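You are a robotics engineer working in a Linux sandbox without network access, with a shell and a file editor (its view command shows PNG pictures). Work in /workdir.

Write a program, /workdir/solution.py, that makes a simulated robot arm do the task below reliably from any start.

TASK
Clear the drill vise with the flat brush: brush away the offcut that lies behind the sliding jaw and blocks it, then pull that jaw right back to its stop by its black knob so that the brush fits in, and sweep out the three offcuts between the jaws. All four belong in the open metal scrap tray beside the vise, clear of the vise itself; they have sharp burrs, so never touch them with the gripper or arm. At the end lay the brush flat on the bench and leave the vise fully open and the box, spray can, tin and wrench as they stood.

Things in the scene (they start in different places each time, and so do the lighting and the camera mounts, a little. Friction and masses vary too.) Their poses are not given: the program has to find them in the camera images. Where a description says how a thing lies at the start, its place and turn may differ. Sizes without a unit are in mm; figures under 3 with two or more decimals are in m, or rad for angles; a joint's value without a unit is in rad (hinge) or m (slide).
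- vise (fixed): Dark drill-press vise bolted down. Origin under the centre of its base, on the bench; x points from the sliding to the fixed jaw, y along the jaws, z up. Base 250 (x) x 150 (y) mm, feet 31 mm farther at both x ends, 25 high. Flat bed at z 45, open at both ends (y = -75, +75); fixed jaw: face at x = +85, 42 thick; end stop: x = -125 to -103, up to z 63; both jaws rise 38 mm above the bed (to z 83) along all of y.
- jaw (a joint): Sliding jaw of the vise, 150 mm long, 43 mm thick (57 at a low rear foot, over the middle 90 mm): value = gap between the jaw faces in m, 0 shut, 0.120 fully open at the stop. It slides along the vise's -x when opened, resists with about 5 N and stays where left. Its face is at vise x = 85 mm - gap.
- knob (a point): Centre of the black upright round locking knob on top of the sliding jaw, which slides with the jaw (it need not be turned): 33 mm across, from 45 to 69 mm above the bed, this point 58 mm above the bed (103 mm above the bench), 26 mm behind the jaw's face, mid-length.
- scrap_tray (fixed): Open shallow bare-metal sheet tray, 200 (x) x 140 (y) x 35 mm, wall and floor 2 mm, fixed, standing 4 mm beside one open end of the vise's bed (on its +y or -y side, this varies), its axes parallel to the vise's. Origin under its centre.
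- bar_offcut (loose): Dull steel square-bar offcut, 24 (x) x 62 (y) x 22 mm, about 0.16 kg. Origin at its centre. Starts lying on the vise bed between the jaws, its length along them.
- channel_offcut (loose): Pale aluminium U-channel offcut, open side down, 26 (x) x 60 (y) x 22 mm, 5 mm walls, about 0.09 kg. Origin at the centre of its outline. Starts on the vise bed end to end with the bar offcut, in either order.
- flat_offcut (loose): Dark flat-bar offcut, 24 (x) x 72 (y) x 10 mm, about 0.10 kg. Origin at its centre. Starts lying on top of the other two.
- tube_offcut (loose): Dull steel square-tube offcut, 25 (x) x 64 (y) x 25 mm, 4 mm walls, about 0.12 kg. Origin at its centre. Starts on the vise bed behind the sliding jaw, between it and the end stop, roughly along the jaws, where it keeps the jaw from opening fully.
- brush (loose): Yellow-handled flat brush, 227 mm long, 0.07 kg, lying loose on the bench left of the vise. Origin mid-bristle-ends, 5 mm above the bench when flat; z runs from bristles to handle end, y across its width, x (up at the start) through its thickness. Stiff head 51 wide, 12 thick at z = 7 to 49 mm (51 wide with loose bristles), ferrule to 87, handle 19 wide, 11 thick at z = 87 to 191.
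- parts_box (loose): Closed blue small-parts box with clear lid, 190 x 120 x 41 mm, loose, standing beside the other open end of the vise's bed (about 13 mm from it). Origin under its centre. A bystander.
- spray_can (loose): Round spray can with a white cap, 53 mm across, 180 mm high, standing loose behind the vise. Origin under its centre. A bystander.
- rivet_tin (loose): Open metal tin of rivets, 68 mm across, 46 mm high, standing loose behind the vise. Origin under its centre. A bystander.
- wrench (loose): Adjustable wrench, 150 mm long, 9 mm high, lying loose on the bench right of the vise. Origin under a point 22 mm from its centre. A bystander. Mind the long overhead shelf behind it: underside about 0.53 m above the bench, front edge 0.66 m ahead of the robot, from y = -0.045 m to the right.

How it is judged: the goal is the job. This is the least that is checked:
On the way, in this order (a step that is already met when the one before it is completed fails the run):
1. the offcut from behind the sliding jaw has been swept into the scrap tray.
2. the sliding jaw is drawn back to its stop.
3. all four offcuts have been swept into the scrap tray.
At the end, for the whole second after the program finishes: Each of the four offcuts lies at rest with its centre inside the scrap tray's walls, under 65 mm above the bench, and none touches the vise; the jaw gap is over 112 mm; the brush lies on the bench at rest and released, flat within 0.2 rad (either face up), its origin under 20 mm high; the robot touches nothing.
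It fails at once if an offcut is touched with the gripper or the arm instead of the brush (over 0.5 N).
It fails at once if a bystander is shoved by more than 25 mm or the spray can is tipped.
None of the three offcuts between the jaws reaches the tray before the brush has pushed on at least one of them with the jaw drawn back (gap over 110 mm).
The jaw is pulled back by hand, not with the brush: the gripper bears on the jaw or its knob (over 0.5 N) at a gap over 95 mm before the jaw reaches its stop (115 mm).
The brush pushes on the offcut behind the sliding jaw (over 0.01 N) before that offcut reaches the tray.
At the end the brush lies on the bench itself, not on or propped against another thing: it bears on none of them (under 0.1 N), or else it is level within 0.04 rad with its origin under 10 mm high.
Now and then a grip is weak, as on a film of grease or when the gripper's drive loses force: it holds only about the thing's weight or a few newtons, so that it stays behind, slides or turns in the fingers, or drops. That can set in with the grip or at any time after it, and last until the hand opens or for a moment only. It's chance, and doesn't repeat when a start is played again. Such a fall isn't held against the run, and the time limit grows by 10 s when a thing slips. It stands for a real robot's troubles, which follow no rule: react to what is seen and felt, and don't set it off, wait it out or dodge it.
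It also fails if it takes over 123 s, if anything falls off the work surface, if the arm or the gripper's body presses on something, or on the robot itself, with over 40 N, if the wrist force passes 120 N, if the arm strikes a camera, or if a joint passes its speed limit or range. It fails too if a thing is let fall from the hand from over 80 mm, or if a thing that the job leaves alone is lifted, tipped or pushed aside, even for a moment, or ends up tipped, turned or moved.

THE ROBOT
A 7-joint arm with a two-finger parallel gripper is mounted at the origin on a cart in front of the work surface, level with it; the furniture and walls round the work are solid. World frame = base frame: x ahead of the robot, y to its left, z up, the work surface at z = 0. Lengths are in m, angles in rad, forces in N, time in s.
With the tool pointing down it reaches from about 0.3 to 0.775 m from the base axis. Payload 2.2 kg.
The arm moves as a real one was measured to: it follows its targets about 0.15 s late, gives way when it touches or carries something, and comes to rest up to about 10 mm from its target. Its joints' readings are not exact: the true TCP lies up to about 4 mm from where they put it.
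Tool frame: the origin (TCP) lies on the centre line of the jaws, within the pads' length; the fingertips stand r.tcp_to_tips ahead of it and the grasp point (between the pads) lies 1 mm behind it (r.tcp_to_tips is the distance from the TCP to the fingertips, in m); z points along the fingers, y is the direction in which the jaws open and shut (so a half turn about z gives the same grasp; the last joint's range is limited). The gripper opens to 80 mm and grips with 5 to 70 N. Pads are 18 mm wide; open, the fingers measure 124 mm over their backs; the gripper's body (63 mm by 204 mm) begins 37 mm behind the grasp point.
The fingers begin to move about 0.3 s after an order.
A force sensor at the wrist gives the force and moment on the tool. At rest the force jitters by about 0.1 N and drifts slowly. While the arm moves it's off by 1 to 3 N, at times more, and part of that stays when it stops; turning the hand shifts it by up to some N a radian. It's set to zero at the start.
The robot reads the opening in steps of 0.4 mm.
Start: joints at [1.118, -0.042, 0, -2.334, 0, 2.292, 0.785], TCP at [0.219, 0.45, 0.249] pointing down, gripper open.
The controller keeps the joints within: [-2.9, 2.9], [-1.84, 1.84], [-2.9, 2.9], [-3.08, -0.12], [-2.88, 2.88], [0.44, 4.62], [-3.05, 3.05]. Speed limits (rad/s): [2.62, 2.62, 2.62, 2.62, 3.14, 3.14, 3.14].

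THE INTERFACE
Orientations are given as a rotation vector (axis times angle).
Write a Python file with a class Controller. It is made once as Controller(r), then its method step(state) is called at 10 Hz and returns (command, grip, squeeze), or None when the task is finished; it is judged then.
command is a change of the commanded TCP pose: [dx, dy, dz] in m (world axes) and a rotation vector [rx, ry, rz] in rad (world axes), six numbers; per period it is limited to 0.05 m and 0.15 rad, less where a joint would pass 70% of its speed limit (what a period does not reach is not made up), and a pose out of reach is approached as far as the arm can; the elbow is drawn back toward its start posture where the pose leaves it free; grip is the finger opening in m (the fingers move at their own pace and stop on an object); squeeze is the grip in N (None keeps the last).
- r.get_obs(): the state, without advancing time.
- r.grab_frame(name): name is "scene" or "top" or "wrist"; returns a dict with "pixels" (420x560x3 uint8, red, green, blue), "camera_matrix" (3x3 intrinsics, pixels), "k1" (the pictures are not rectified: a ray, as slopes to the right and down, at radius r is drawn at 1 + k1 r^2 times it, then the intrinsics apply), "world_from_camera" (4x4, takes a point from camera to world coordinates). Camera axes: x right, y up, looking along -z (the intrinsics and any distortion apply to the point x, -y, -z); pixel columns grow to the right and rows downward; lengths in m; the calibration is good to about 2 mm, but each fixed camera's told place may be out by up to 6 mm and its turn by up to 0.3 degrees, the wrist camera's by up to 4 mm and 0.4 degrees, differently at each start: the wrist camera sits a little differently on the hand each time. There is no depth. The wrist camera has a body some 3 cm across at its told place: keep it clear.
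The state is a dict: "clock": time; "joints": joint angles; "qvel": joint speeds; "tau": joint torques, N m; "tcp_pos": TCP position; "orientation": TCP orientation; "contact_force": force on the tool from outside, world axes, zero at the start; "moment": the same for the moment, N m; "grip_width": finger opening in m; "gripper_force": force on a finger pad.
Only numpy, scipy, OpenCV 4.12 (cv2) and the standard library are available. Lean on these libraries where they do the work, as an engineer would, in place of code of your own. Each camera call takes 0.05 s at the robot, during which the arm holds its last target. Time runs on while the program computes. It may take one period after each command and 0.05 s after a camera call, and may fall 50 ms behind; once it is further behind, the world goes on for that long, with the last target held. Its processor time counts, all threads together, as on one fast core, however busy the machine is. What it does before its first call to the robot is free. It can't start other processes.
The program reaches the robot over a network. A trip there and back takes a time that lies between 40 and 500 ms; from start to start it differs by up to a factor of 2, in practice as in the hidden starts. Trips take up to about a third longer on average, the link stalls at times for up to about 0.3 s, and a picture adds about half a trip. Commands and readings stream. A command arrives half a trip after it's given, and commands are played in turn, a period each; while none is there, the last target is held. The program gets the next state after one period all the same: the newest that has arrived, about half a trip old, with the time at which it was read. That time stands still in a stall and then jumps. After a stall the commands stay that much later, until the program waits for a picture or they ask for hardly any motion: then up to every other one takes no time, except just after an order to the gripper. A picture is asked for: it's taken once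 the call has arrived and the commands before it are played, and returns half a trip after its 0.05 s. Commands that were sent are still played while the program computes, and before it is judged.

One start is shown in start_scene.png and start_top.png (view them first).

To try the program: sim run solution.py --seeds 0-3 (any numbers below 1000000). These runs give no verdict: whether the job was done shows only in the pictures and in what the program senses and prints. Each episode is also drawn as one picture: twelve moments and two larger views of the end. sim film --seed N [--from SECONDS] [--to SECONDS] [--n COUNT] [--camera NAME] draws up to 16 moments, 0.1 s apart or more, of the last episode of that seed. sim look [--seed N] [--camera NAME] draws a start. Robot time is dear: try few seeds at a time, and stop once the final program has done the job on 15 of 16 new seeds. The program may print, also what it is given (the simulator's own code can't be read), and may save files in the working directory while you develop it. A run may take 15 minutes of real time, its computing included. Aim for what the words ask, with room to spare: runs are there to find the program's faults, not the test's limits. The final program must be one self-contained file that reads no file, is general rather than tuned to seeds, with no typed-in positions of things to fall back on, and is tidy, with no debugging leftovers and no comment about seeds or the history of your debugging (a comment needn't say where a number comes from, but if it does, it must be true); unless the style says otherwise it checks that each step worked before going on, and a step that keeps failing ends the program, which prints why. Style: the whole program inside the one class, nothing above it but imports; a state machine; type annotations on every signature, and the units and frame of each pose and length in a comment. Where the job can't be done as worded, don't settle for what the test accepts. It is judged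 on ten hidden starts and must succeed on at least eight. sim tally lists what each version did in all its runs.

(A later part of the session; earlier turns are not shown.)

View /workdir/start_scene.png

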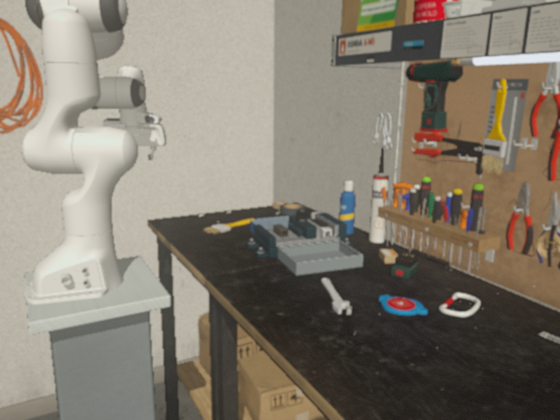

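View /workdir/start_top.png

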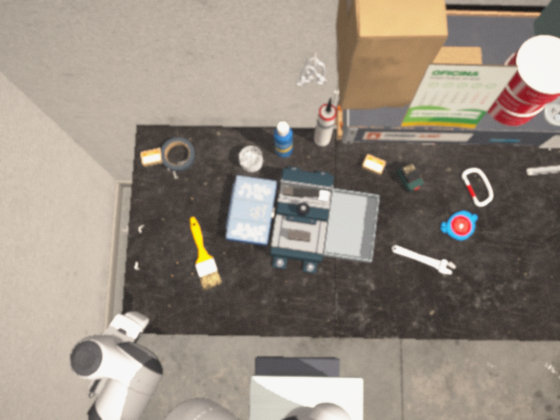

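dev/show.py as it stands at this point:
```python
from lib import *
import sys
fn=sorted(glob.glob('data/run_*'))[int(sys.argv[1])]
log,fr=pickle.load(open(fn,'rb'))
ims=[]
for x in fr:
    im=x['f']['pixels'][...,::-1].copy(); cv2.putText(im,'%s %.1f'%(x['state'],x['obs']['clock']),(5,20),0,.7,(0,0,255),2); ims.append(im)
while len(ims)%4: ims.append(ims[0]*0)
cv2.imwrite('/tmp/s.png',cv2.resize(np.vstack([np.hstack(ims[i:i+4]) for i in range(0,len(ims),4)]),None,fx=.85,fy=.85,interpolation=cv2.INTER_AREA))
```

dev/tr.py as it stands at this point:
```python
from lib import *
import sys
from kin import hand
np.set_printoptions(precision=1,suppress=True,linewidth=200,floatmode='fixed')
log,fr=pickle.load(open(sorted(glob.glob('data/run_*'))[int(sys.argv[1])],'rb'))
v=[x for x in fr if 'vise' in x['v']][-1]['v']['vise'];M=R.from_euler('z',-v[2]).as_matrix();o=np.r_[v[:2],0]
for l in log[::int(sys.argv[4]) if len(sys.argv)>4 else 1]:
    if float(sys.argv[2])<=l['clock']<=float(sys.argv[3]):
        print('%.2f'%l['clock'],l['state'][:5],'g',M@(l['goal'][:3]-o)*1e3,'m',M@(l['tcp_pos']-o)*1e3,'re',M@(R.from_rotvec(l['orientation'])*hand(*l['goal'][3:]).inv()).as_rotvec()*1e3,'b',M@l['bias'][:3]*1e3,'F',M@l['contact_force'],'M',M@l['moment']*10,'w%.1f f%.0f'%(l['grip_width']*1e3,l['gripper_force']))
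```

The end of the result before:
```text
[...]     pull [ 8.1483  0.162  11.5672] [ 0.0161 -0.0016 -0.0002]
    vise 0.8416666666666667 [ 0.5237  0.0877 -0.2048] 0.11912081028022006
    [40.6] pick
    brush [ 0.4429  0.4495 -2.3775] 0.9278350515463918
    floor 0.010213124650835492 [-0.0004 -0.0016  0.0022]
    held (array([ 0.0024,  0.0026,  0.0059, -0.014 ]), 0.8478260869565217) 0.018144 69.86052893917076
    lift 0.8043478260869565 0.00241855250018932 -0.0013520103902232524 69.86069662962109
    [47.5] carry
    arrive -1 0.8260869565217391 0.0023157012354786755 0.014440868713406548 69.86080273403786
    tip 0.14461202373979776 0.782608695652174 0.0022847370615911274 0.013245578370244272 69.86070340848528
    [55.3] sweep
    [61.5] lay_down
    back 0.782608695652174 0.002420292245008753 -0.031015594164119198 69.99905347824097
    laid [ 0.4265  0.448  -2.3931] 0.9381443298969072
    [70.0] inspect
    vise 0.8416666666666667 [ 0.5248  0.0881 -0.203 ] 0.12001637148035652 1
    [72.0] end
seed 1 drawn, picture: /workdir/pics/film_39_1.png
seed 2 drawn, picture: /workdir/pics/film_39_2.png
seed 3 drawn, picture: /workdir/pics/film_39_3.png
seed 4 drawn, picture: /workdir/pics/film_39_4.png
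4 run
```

```bash
cd /workdir/dev; cat >> lib.py <<'E'
def runs():
    import re
    return [(int(s),f) for s,f in re.findall(r'seed (\d+): [^\n]*\n[^\n]*\n  printed:\n    (\S+pk)',open('/workdir/dev/all.log').read())]
def load(seed): return pickle.load(open([f for s,f in runs() if s==int(seed)][-1],'rb'))
E
sed -i "s/^log,fr=.*/log,fr=load(sys.argv[1])/; /^fn=/d" tr.py show.py; sed -i "s/,'M',M@l\['moment'\]\*10//; s/'w%.1f f%.0f'/'qv%.1f'%abs(l['qvel']).max(),'w%.1f f%.0f'/" tr.py;  python3 tr.py 2 35 42 2; echo; python3 tr.py 2 55 65 2; echo; python3 tr.py 1 22 34 3; python3 show.py 2
```

View /tmp/s.png

```text
35.13 open_ g [ 16.5 -60.8 267.7] m [  9.9 -92.2 271.8] re [ 22.7   7.5 487.3] b [ 0.1  0.1 -0.0] F [-0.8  0.6  0.0] qv0.0 w80.1 f0
35.33 open_ g [ 16.2 -45.3 249.5] m [  9.3 -90.1 271.8] re [ 27.9   4.5 723.4] b [ 0.1  0.1 -0.0] F [-0.7  0.3  0.0] qv0.4 w80.1 f0
35.52 open_ g [ 15.9 -29.8 223.4] m [  5.9 -80.5 271.3] re [ 32.6   3.9 849.1] b [ 0.0  0.1 -0.0] F [-1.5  1.3  0.5] qv1.1 w68.4 f0
35.69 open_ g [ 15.6 -14.3 189.1] m [  0.3 -68.5 266.4] re [ 35.3   8.2 908.0] b [ 0.0  0.0 -0.0] F [-0.9 -0.0 -0.7] qv1.4 w60.1 f0
35.91 open_ g [ 15.4  -0.8 152.6] m [ -0.9 -53.5 246.7] re [ 31.2   1.6 858.9] b [ 0.0  0.0 -0.0] F [-0.0  1.8 -0.1] qv1.4 w60.1 f0
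36.08 open_ g [ 15.3   5.0 135.0] m [ -1.2 -40.7 224.2] re [ 25.9  -2.9 739.9] b [ 0.0  0.0 -0.0] F [-0.9  1.1 -0.7] qv1.4 w60.1 f0
36.33 open_ g [ 15.3   5.0 127.5] m [ -2.4 -21.5 182.1] re [ 17.5  -8.7 413.6] b [ 0.0  0.0 -0.0] F [-0.9  1.3  1.1] qv1.4 w60.1 f0
36.54 open_ g [ 15.3   5.0 120.0] m [ -4.4  -7.4 142.7] re [ 12.3 -13.0 178.4] b [ 0.0  0.0 -0.0] F [-0.5  0.6  1.5] qv0.9 w60.1 f0
36.73 open_ g [ 15.3   5.0 112.5] m [ -3.5  -3.4 127.6] re [ 11.6 -17.9  78.3] b [ 4.7  2.1 -0.0] F [-0.2  0.4 -0.2] qv0.2 w60.1 f0
36.93 open_ g [ 15.3   5.0 105.0] m [ -2.6  -3.3 124.5] re [ 12.3 -20.0  55.7] b [10.5  4.8  0.0] F [-0.3  0.2  0.3] qv0.0 w60.1 f0
37.12 open_ g [ 15.3   5.0 105.0] m [ -2.3  -3.2 123.4] re [ 12.7 -21.3  51.1] b [11.1  5.8 -2.4] F [-4.2 -0.6  8.8] qv0.0 w60.1 f4
37.33 open_ g [ 15.3   5.0 105.0] m [ -0.5  -2.5 123.2] re [ 13.4 -23.0  32.5] b [11.0  6.2 -3.5] F [-5.8 -4.5 15.4] qv0.1 w60.1 f7
37.52 open_ g [ 15.3   5.0 105.0] m [  6.9  -1.8 122.8] re [ 15.2 -29.1   9.6] b [10.3  6.4 -3.2] F [-5.4 -6.1 19.9] qv0.1 w60.1 f10
37.59 open_ g [ 15.3   5.0 105.0] m [  8.9  -1.6 122.7] re [ 15.7 -30.7   4.6] b [ 9.8  7.1 -5.6] F [-4.7 -6.9 21.1] qv0.1 w60.1 f10
37.93 open_ g [ 15.3   5.0 105.0] m [ 11.0  -1.4 122.6] re [ 16.3 -32.5  -4.1] b [ 10.4   9.2 -12.0] F [-5.6 -6.9 22.4] qv0.0 w60.1 f11
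38.13 open_ g [ 15.3   5.0 105.0] m [ 11.0  -1.4 122.6] re [ 16.4 -32.6  -4.2] b [ 10.4   9.2 -12.0] F [-5.5 -7.4 22.6] qv0.0 w60.1 f11
38.31 open_ g [ 15.3   5.0 105.0] m [ 11.0  -1.3 122.5] re [ 17.4 -32.0  -4.5] b [ 10.4   9.2 -12.0] F [-5.7 -8.4 24.4] qv0.0 w60.1 f12
38.50 open_ g [ 15.3   5.0 105.0] m [ 12.6  -1.2 122.3] re [ 18.6 -32.7  -5.8] b [ 10.4   9.2 -12.0] F [ -6.4 -10.5  29.4] qv0.0 w60.1 f15
38.72 open_ g [ 15.3   5.0 105.0] m [ 15.2  -1.1 122.2] re [ 19.7 -34.6  -7.3] b [ 10.4   9.2 -12.0] F [ -5.9 -11.1  30.2] qv0.0 w60.1 f15
38.93 open_ g [  1.4   5.1 105.0] m [ 22.1  -1.3 122.2] re [ 19.2 -41.7  -7.3] b [  8.2  11.9 -12.0] F [  5.3 -10.3  27.7] qv0.1 w45.0 f14
39.13 open_ g [-12.4   5.1 105.0] m [ 26.6  -1.1 122.6] re [ 18.2 -45.5  -5.6] b [  4.4  13.2 -12.0] F [ -3.8 -12.9  33.6] qv0.1 w26.1 f53
39.33 open_ g [-26.3   5.1 105.0] m [ 20.6  -0.0 123.4] re [  9.5 -27.7   5.5] b [  4.1  13.1 -12.0] F [ -7.5 -13.5  39.2] qv0.1 w5.7 f20
39.52 open_ g [-40.2   5.1 105.0] m [ 18.3   0.6 123.3] re [  8.4 -24.0   8.7] b [  5.4  13.3 -12.0] F [  5.2 -12.9  35.9] qv0.0 w0.4 f18
39.73 open_ g [-54.0   5.2 105.0] m [  8.2   0.8 123.2] re [  3.1 -17.0  10.1] b [  7.5  13.8 -12.0] F [  6.4 -14.6  37.9] qv0.2 w0.4 f19
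39.91 open_ g [-67.9   5.2 105.0] m [ -6.4   0.8 123.2] re [  3.2 -12.5   8.6] b [  4.4  13.2 -12.0] F [  5.0 -15.1  37.1] qv0.3 w0.4 f18
40.12 open_ g [-74.8   5.2 105.0] m [-20.9   0.8 123.2] re [  5.1 -11.9   5.2] b [  3.2  12.9 -12.0] F [  5.4 -14.6  37.3] qv0.2 w0.4 f19
40.33 open_ g [-74.8   5.2 105.0] m [-33.3   0.8 123.1] re [  6.9 -12.0   2.3] b [  3.2  12.9 -12.0] F [  6.0 -14.8  37.2] qv0.2 w0.4 f19
40.53 open_ g [-74.8   5.2 105.0] m [-47.7   0.9 123.1] re [  7.1 -12.6   1.6] b [  3.2  12.9 -12.0] F [  6.3 -16.1  38.6] qv0.3 w0.4 f19
40.72 open_ g [-60.9   2.3 105.0] m [-61.8   0.8 123.1] re [  6.9 -12.3   1.8] b [  3.2  12.9 -12.0] F [  4.8 -14.6  37.2] qv0.2 w0.4 f18
40.91 open_ g [-60.9   2.3 105.0] m [-65.5   0.8 123.1] re [  7.8 -12.9   1.8] b [  3.2  12.9 -12.0] F [  4.2 -14.0  36.9] qv0.0 w0.4 f19
41.10 open_ g [-60.9   2.3 105.0] m [-65.2   0.8 123.2] re [  7.9 -13.3   1.5] b [  3.2  12.9 -12.0] F [ -0.7 -13.0  35.7] qv0.0 w0.4 f18
41.33 open_ g [-60.9   2.3 125.0] m [-65.2   0.8 123.3] re [  8.0 -13.4   1.5] b [  3.2  12.9 -12.0] F [ -4.4 -11.3  34.2] qv0.0 w4.5 f18
41.52 open_ g [-60.9   2.3 145.0] m [-65.4   0.8 123.2] re [  7.9 -13.1   1.6] b [  3.2  12.9 -12.0] F [ -5.0 -11.3  33.1] qv0.0 w22.7 f17
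41.73 open_ g [-48.3   0.9 166.0] m [-65.5   0.9 123.1] re [  7.9 -12.9  -0.3] b [  3.2  12.9 -12.0] F [ -5.2 -10.7  30.6] qv0.0 w43.5 f16
41.92 open_ g [-23.0  -2.0 208.0] m [-66.2   1.2 123.6] re [  7.1 -10.9  -2.6] b [  3.2  12.9 -12.0] F [-0.1 -5.4  6.2] qv0.1 w59.0 f3

55.08 carry g [-64.7  50.0 254.7] m [-78.0  45.4 284.4] re [-15.2 -10.0  63.7] b [0.0 0.0 0.0] F [-1.1 -0.3 -1.3] qv0.0 w18.5 f70
55.27 carry g [-64.7  50.0 244.6] m [-77.8  45.6 284.3] re [-13.8  -9.8  62.6] b [3.3 1.1 0.3] F [-1.1  0.2 -1.1] qv0.0 w18.5 f70
55.44 carry g [-64.7  50.0 239.6] m [-79.4  44.9 280.4] re [-20.6 -10.8  59.4] b [8.0 2.7 1.7] F [-0.7  0.9 -0.7] qv0.1 w18.5 f70
55.66 carry g [-64.7  50.0 234.6] m [-84.2  42.9 253.3] re [-37.5  -9.4  52.1] b [11.4  4.2 -0.5] F [-1.9 -0.3 -3.0] qv0.3 w18.5 f70
55.86 carry g [-64.7  50.0 229.6] m [-81.4  43.9 236.6] re [-31.6  -5.2  34.0] b [11.2  5.1  1.2] F [-1.7  0.1 -0.7] qv0.2 w18.5 f70
56.03 carry g [-64.7  50.0 224.6] m [-76.2  46.0 237.2] re [-18.6  -5.2  19.6] b [11.2  5.3  1.9] F [-1.8 -0.7 -1.0] qv0.1 w18.5 f70
56.27 carry g [-64.7  50.0 219.6] m [-73.3  46.9 231.6] re [-11.1  -3.0   7.5] b [11.1  5.6  0.8] F [-1.7 -0.0 -1.6] qv0.1 w18.5 f70
56.46 carry g [-64.7  50.0 214.6] m [-72.6  48.0 226.6] re [-4.4 -1.5  0.7] b [11.1  5.7  0.9] F [-1.3  0.6 -1.5] qv0.1 w18.5 f70
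56.67 carry g [-64.7  50.0 209.6] m [-72.6  48.5 223.8] re [ 1.5 -1.1 -1.0] b [11.1  5.7  0.9] F [-1.1  0.2 -1.6] qv0.1 w18.5 f70
56.85 carry g [-64.7  50.0 207.1] m [-72.8  48.3 219.0] re [ 5.4  0.2 -2.8] b [11.1  5.7  0.9] F [-0.6  0.1 -1.5] qv0.1 w18.5 f70
57.06 carry g [-64.7  50.0 207.1] m [-72.6  48.7 213.3] re [ 9.2  1.0 -4.3] b [11.1  5.7  0.9] F [-0.9 -0.4 -0.7] qv0.1 w18.5 f70
57.29 carry g [-64.7  50.0 207.1] m [-71.9  48.9 207.9] re [10.7  1.2 -7.8] b [11.1  5.7  0.9] F [-0.7 -0.3 -1.2] qv0.1 w18.5 f70
57.48 carry g [-64.7  50.0 207.1] m [-71.2  49.5 207.5] re [16.4 -0.0 -9.3] b [11.1  5.7  0.9] F [-1.4 -0.1  1.1] qv0.1 w18.5 f69
57.64 carry g [-64.7  50.0 211.7] m [-70.8  49.3 207.6] re [ 19.0   0.3 -11.8] b [11.1  5.7  0.9] F [-1.7 -0.2  1.1] qv0.1 w18.5 f69
57.84 carry g [-64.7  50.0 225.6] m [-70.5  49.5 207.6] re [ 19.7   0.6 -14.5] b [11.1  5.7  0.9] F [-1.6  0.2  0.9] qv0.1 w18.5 f69
58.65 sweep g [-42.8  59.6 226.0] m [-67.1  53.3 217.4] re [ 32.6  -8.2 -15.7] b [11.1  5.7  0.9] F [-3.6  0.0 -1.0] qv0.0 w18.5 f69
58.84 sweep g [  1.1  78.8 226.8] m [-67.0  53.1 217.4] re [ 33.2  -8.0 -16.1] b [11.1  5.7  0.9] F [-3.7  0.0 -0.8] qv0.0 w18.5 f69
59.03 sweep g [ 37.7  94.8 227.4] m [-66.5  53.4 217.6] re [ 33.0  -7.0 -16.2] b [11.1  5.7  0.9] F [-4.4 -0.2 -1.7] qv0.1 w18.5 f69
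59.25 sweep g [ 45.0  98.0 221.4] m [-54.9  59.9 222.7] re [ 20.9   8.3 -15.6] b [11.1  5.7  0.9] F [-10.2  -0.1  -2.4] qv0.4 w18.5 f70
59.44 sweep g [ 45.0  98.0 196.7] m [-11.8  73.8 232.0] re [ 10.3 -16.0 -29.2] b [11.1  5.7  0.9] F [-0.1 -0.7 -1.1] qv0.9 w18.5 f70
59.66 sweep g [ 45.0  98.0 188.0] m [ 30.9  90.6 230.2] re [ 18.7 -25.6 -35.1] b [11.1  5.7  0.9] F [ 0.6 -0.4 -0.9] qv0.5 w18.5 f70
59.80 sweep g [ 45.0  98.0 182.8] m [ 38.5  96.0 221.1] re [ 20.8 -20.9 -28.8] b [11.0  6.0  1.0] F [-0.0  0.1 -0.6] qv0.2 w18.5 f70
60.00 sweep g [ 45.0  98.0 177.6] m [ 37.4  96.5 199.0] re [  9.0   0.5 -24.5] b [11.0  5.9  1.3] F [-0.7  1.1 -1.0] qv0.3 w18.5 f70
60.23 sweep g [ 45.0  98.0 177.6] m [ 38.1  97.1 183.3] re [ 13.4   6.8 -22.6] b [11.1  5.7  0.6] F [-1.8  0.0  3.4] qv0.1 w18.5 f69
60.43 sweep g [ 45.0  98.0 177.6] m [ 38.9  97.8 183.4] re [ 13.0  -0.3 -10.3] b [11.1  5.4  0.2] F [-1.4 -0.3  2.4] qv0.1 w18.5 f69
60.63 sweep g [ 45.0  98.0 177.6] m [ 39.0  98.0 183.2] re [15.9 -2.1 -2.9] b [11.2  5.1 -1.3] F [-1.4 -0.6  5.4] qv0.1 w18.5 f69
60.83 sweep g [ 45.0  98.0 177.6] m [ 39.0  97.6 183.1] re [19.1 -3.5  3.4] b [11.2  4.9 -2.9] F [-2.2 -0.3  5.8] qv0.1 w18.5 f69
61.02 sweep g [ 45.0  98.0 177.6] m [ 38.8  97.9 183.1] re [16.4 -5.7  7.1] b [11.3  4.6 -4.1] F [-2.3 -0.3  5.7] qv0.1 w18.5 f69
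61.24 sweep g [ 45.0  83.3 177.1] m [ 38.8  97.9 183.0] re [14.7 -6.1  7.7] b [11.4  4.3 -5.8] F [-2.3 -0.2  7.1] qv0.1 w18.5 f69
61.45 sweep g [ 45.2  68.5 176.4] m [ 38.9  98.0 182.9] re [13.9 -6.0  7.7] b [11.4  3.9 -7.3] F [-2.2 -0.3  7.9] qv0.1 w18.5 f69
61.65 sweep g [ 47.6  54.1 174.5] m [ 39.4  97.0 182.8] re [12.1 -4.5  6.8] b [11.4  4.0 -8.2] F [-2.7  1.2  9.1] qv0.1 w18.5 f69
61.83 sweep g [ 50.0  39.7 172.6] m [ 43.5  86.7 182.4] re [ 7.9 -4.4  0.4] b [11.7  2.5 -9.3] F [-2.5  1.4 12.1] qv0.2 w18.5 f69
62.00 sweep g [ 50.0  24.9 172.5] m [ 44.6  73.8 174.6] re [-6.6  1.2 -3.5] b [11.4  4.0 -8.4] F [-0.4  6.7 -0.2] qv0.1 w18.1 f70
62.24 sweep g [ 50.0  10.2 172.4] m [ 45.2  61.2 164.0] re [-15.7  10.2  -5.2] b [11.7  2.8 -3.6] F [-1.7  7.9 -1.3] qv0.2 w18.1 f70
62.43 sweep g [ 50.0  -4.6 172.2] m [ 47.5  46.0 159.2] re [-29.9   5.8  -5.8] b [12.0  1.4 -0.1] F [-2.4  8.0 -1.8] qv0.2 w18.1 f70
62.63 sweep g [ 50.0 -19.3 172.1] m [ 49.0  33.4 155.9] re [-38.9   3.4  -7.8] b [11.8  2.0  2.9] F [-1.8  4.2 -0.0] qv0.2 w18.1 f70
62.83 sweep g [ 50.0 -34.1 172.0] m [ 51.8  16.3 161.4] re [-17.7  -4.0  -7.0] b [11.2  2.6  4.1] F [0.4 5.2 1.0] qv0.2 w18.1 f70
63.05 sweep g [ 50.0 -48.9 171.9] m [ 54.2  -0.8 165.7] re [ -2.9 -11.7  -7.4] b [9.9 1.7 4.8] F [-0.8  3.1  2.8] qv0.2 w18.1 f70
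63.24 sweep g [ 50.0 -63.6 171.8] m [ 55.7 -20.1 166.4] re [  0.5 -16.2 -11.8] b [8.3 2.1 6.2] F [-2.0 -0.1  1.6] qv0.2 w18.1 f70
63.43 sweep g [ 50.0 -78.4 171.7] m [ 55.0 -33.3 166.4] re [  2.0 -15.9 -10.6] b [7.4 2.4 7.7] F [-0.6 -0.6  1.3] qv0.1 w18.1 f70
63.62 sweep g [ 50.0 -93.1 171.6] m [ 54.0 -46.4 166.7] re [ -1.7 -14.2  -7.8] b [6.8 1.6 8.7] F [-0.7  1.5  0.8] qv0.2 w18.1 f70
63.86 sweep g [  50.0 -107.9  171.6] m [ 52.2 -65.3 167.1] re [ -6.3 -10.2  -5.9] b [6.4 1.9 9.5] F [-1.0  0.2 -0.6] qv0.1 w18.1 f70
64.04 sweep g [  50.0 -122.6  171.6] m [ 50.9 -78.3 167.4] re [-7.9 -6.8 -3.5] b [ 6.4  2.4 10.5] F [-0.5 -0.5 -1.3] qv0.1 w18.1 f70
64.22 sweep g [  50.0 -129.6  178.5] m [ 50.0 -92.2 168.1] re [-9.1 -4.0 -2.8] b [ 6.5  2.5 10.9] F [-2.3  0.4 -1.3] qv0.2 w18.1 f70
64.46 sweep g [  50.0 -127.5  213.1] m [  48.5 -110.4  169.2] re [-8.4 -1.4 -4.7] b [ 6.5  2.5 10.9] F [-0.3  0.1 -0.8] qv0.1 w18.1 f70
64.65 sweep g [  50.0 -125.4  247.7] m [  48.0 -123.7  170.0] re [-8.6 -2.0 -8.2] b [ 6.5  2.5 10.9] F [-0.1  0.7 -1.4] qv0.1 w18.1 f70
64.83 lay_d g [  48.9 -122.3  254.6] m [  48.2 -132.3  174.9] re [  9.0  -0.6 -41.3] b [5.2 2.0 8.7] F [-1.1  0.1 -1.6] qv0.1 w18.1 f70

22.13 lay_d g [-17.0 362.4 163.6] m [-36.1 223.8 222.5] re [  59.9 -434.1 -622.8] b [ 0.0 -0.1  0.0] F [ 1.1  2.8 -1.3] qv2.1 w18.1 f70
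22.91 lay_d g [-16.5 368.9 139.2] m [-18.5 344.8 164.9] re [ -20.9 -102.3  -94.2] b [ 0.0 -0.0  0.0] F [ 0.2  3.2 -0.8] qv0.1 w18.1 f70
23.21 lay_d g [-16.5 368.9  75.2] m [-18.4 344.7 165.1] re [-23.1 -97.9 -87.4] b [ 0.0 -0.0  0.0] F [-0.0  3.2  0.1] qv0.0 w18.1 f70
23.49 lay_d g [-16.5 368.9  32.5] m [-23.9 341.5 131.9] re [-44.2 -68.5 -84.3] b [ 0.0 -0.0  0.0] F [-0.7  0.6 -1.6] qv0.4 w18.1 f70
23.80 lay_d g [-16.5 368.9  25.0] m [-26.9 339.3  60.7] re [-47.1 -63.4 -76.5] b [ 2.6  7.3 -1.7] F [-0.6  1.7 -1.4] qv0.4 w18.1 f70
24.12 lay_d g [-16.5 368.9  17.5] m [-23.1 341.4  35.9] re [-43.6 -69.1 -73.6] b [ 3.8 11.4 -3.7] F [-0.6  2.8 -0.6] qv0.0 w18.1 f70
24.42 lay_d g [-16.5 368.9  10.0] m [-20.1 353.3  30.8] re [-17.6 -59.9 -54.8] b [ 3.7 11.5 -7.6] F [-0.5  3.4 -0.7] qv0.2 w18.1 f70
24.69 lay_d g [-16.5 368.9   2.5] m [-17.7 352.5  18.6] re [ -5.8 -41.3 -38.3] b [ 2.5 11.7 -8.0] F [-0.2  3.1 -1.0] qv0.1 w18.1 f70
25.02 lay_d g [-16.5 368.9  13.9] m [-18.0 353.5  12.9] re [ -5.7 -36.0 -34.6] b [ 2.2 11.8 -9.1] F [-1.4  1.7  6.5] qv0.0 w18.1 f70
25.32 lay_d g [-16.5 368.9  13.9] m [-18.1 353.5  12.6] re [ -5.6 -35.4 -34.7] b [ 2.2 11.8 -9.1] F [-2.1  0.4 13.6] qv0.0 w18.1 f70
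25.62 lay_d g [-16.5 368.9  21.7] m [-17.5 354.6  13.5] re [ -3.5 -36.8 -34.2] b [ 2.2 11.8 -9.1] F [-0.5  3.1 -0.1] qv0.0 w20.0 f0
25.90 lay_d g [-16.5 368.9  83.9] m [-17.6 354.7  13.5] re [ -2.9 -36.5 -34.8] b [ 2.2 11.8 -9.1] F [-0.4  3.1  0.2] qv0.0 w46.1 f0
26.21 lay_d g [-16.5 368.9 130.5] m [-11.8 358.3  23.2] re [  6.4 -50.6 -35.4] b [ 2.2 11.8 -9.1] F [ 0.7  2.9 -2.1] qv0.2 w49.9 f0
26.95 inspe g [-14.4 342.2 147.3] m [-12.8 357.5 126.3] re [  1.6 -43.0  -9.7] b [ 1.4  7.6 -5.8] F [-0.7  3.2  0.2] qv0.0 w49.9 f0
27.23 inspe g [ -6.6 244.5 200.2] m [-12.3 356.4 126.6] re [ -1.2 -43.4  94.0] b [ 0.7  3.9 -3.0] F [-0.9  4.2  0.0] qv0.0 w49.9 f0
27.54 inspe g [  1.9 137.9 242.6] m [  4.4 296.2 161.1] re [-21.0 -65.5 127.6] b [ 0.4  2.0 -1.5] F [1.2 3.2 0.1] qv0.6 w64.3 f0
27.83 inspe g [ 10.4  31.3 269.2] m [  9.9 187.6 218.9] re [-39.8 -69.2 122.4] b [ 0.2  1.0 -0.8] F [-0.3  3.2  2.2] qv0.5 w79.8 f0
28.14 inspe g [ 18.1 -66.4 279.5] m [ 12.5  73.8 257.7] re [-51.8 -70.1 101.4] b [ 0.1  0.5 -0.4] F [1.7 3.9 1.8] qv0.4 w80.1 f0
28.43 inspe g [ 20.3 -93.0 280.0] m [ 13.6 -24.9 276.2] re [-64.3 -72.5  23.6] b [ 0.1  0.3 -0.3] F [0.2 1.3 0.3] qv0.4 w80.1 f0
28.74 open_ g [ 20.3 -91.1 279.9] m [  12.0 -109.8  288.4] re [-65.3 -76.0 -38.7] b [ 0.0  0.3 -0.2] F [-0.6  1.7  1.3] qv0.2 w80.1 f0
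29.48 open_ g [ 20.4 -73.7 273.7] m [  16.6 -114.2  285.4] re [-72.7 -60.6 249.6] b [ 0.0  0.1 -0.1] F [0.0 2.9 0.1] qv0.0 w80.1 f0
29.77 open_ g [ 20.5 -50.4 249.5] m [  17.1 -107.3  284.5] re [-77.1 -46.2 563.5] b [ 0.0  0.1 -0.1] F [-1.3  3.1  0.6] qv0.8 w76.0 f0
30.09 open_ g [ 20.7 -27.2 207.2] m [ 18.6 -84.2 273.9] re [-64.5 -25.3 625.6] b [ 0.0  0.0 -0.0] F [ 1.3  3.2 -0.2] qv1.4 w60.1 f0
30.39 open_ g [ 20.8  -5.9 152.6] m [ 15.8 -60.2 242.4] re [-49.9  25.7 599.1] b [ 0.0  0.0 -0.0] F [ 1.7  2.9 -0.2] qv1.4 w60.1 f0
30.69 open_ g [ 20.8  -0.1 131.2] m [ 13.4 -39.5 194.5] re [-58.4  63.9 310.1] b [ 0.0  0.0 -0.0] F [-0.1  1.6  1.4] qv1.4 w60.1 f0
30.98 open_ g [ 20.8  -0.1 120.0] m [ 13.6 -24.4 146.0] re [-68.7  73.5  19.5] b [ 0.0  0.0 -0.0] F [ 1.2 -0.2 -1.5] qv0.6 w60.1 f0
31.27 open_ g [ 20.8  -0.1 108.8] m [ 14.5 -23.0 137.0] re [-71.7  69.3 -53.6] b [ 3.6 11.5  1.7] F [1.2 0.3 0.9] qv0.1 w60.1 f0
31.57 open_ g [ 20.8  -0.1 105.0] m [ 17.0 -17.9 125.9] re [-62.0  56.4 -56.2] b [ 3.3 11.6 -3.2] F [ 1.4  0.4 -0.6] qv0.2 w60.1 f0
31.87 open_ g [ 20.8  -0.1 105.0] m [ 19.2 -10.6 114.8] re [-39.3  29.9 -40.5] b [ 2.8 11.7 -2.3] F [1.0 0.6 0.7] qv0.2 w60.1 f0
32.19 open_ g [ 20.8  -0.1 105.0] m [ 19.3 -10.5 110.0] re [-33.1  22.6 -38.0] b [ 2.4 11.8 -5.7] F [0.8 0.6 0.4] qv0.0 w60.1 f0
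32.48 open_ g [ 20.8  -0.1 105.0] m [ 19.8 -10.0 109.4] re [-28.7  18.3 -38.5] b [ 2.1 11.8 -6.7] F [0.5 0.9 0.1] qv0.1 w60.1 f0
32.78 open_ g [ 20.8  -0.1 105.0] m [ 19.0  -9.4 107.3] re [-24.8  12.5 -38.9] b [ 2.1 11.8 -6.7] F [0.5 0.9 0.4] qv0.0 w60.1 f0
33.09 open_ g [ 20.8  -0.1 105.0] m [ 18.9  -9.0 106.7] re [-21.2  10.4 -39.6] b [ 2.1 11.8 -6.7] F [0.6 0.4 0.1] qv0.0 w57.1 f0
33.33 open_ g [  7.6  -0.1 105.0] m [ 18.9  -8.7 106.5] re [-18.4  10.2 -40.2] b [ 2.1 11.8 -7.4] F [0.8 0.7 0.2] qv0.0 w34.4 f0
33.67 open_ g [-12.2   0.0 105.0] m [ 19.4  -8.7 106.5] re [-16.3   7.8 -40.1] b [ 1.8 11.9 -7.9] F [-0.5  1.0  6.3] qv0.0 w31.4 f69
33.99 open_ g [-32.1   0.1 105.0] m [ 12.7  -8.7 106.3] re [-15.0   1.4 -39.3] b [ 0.8 12.1 -8.1] F [7.4 0.1 7.3] qv0.2 w31.4 f69
```

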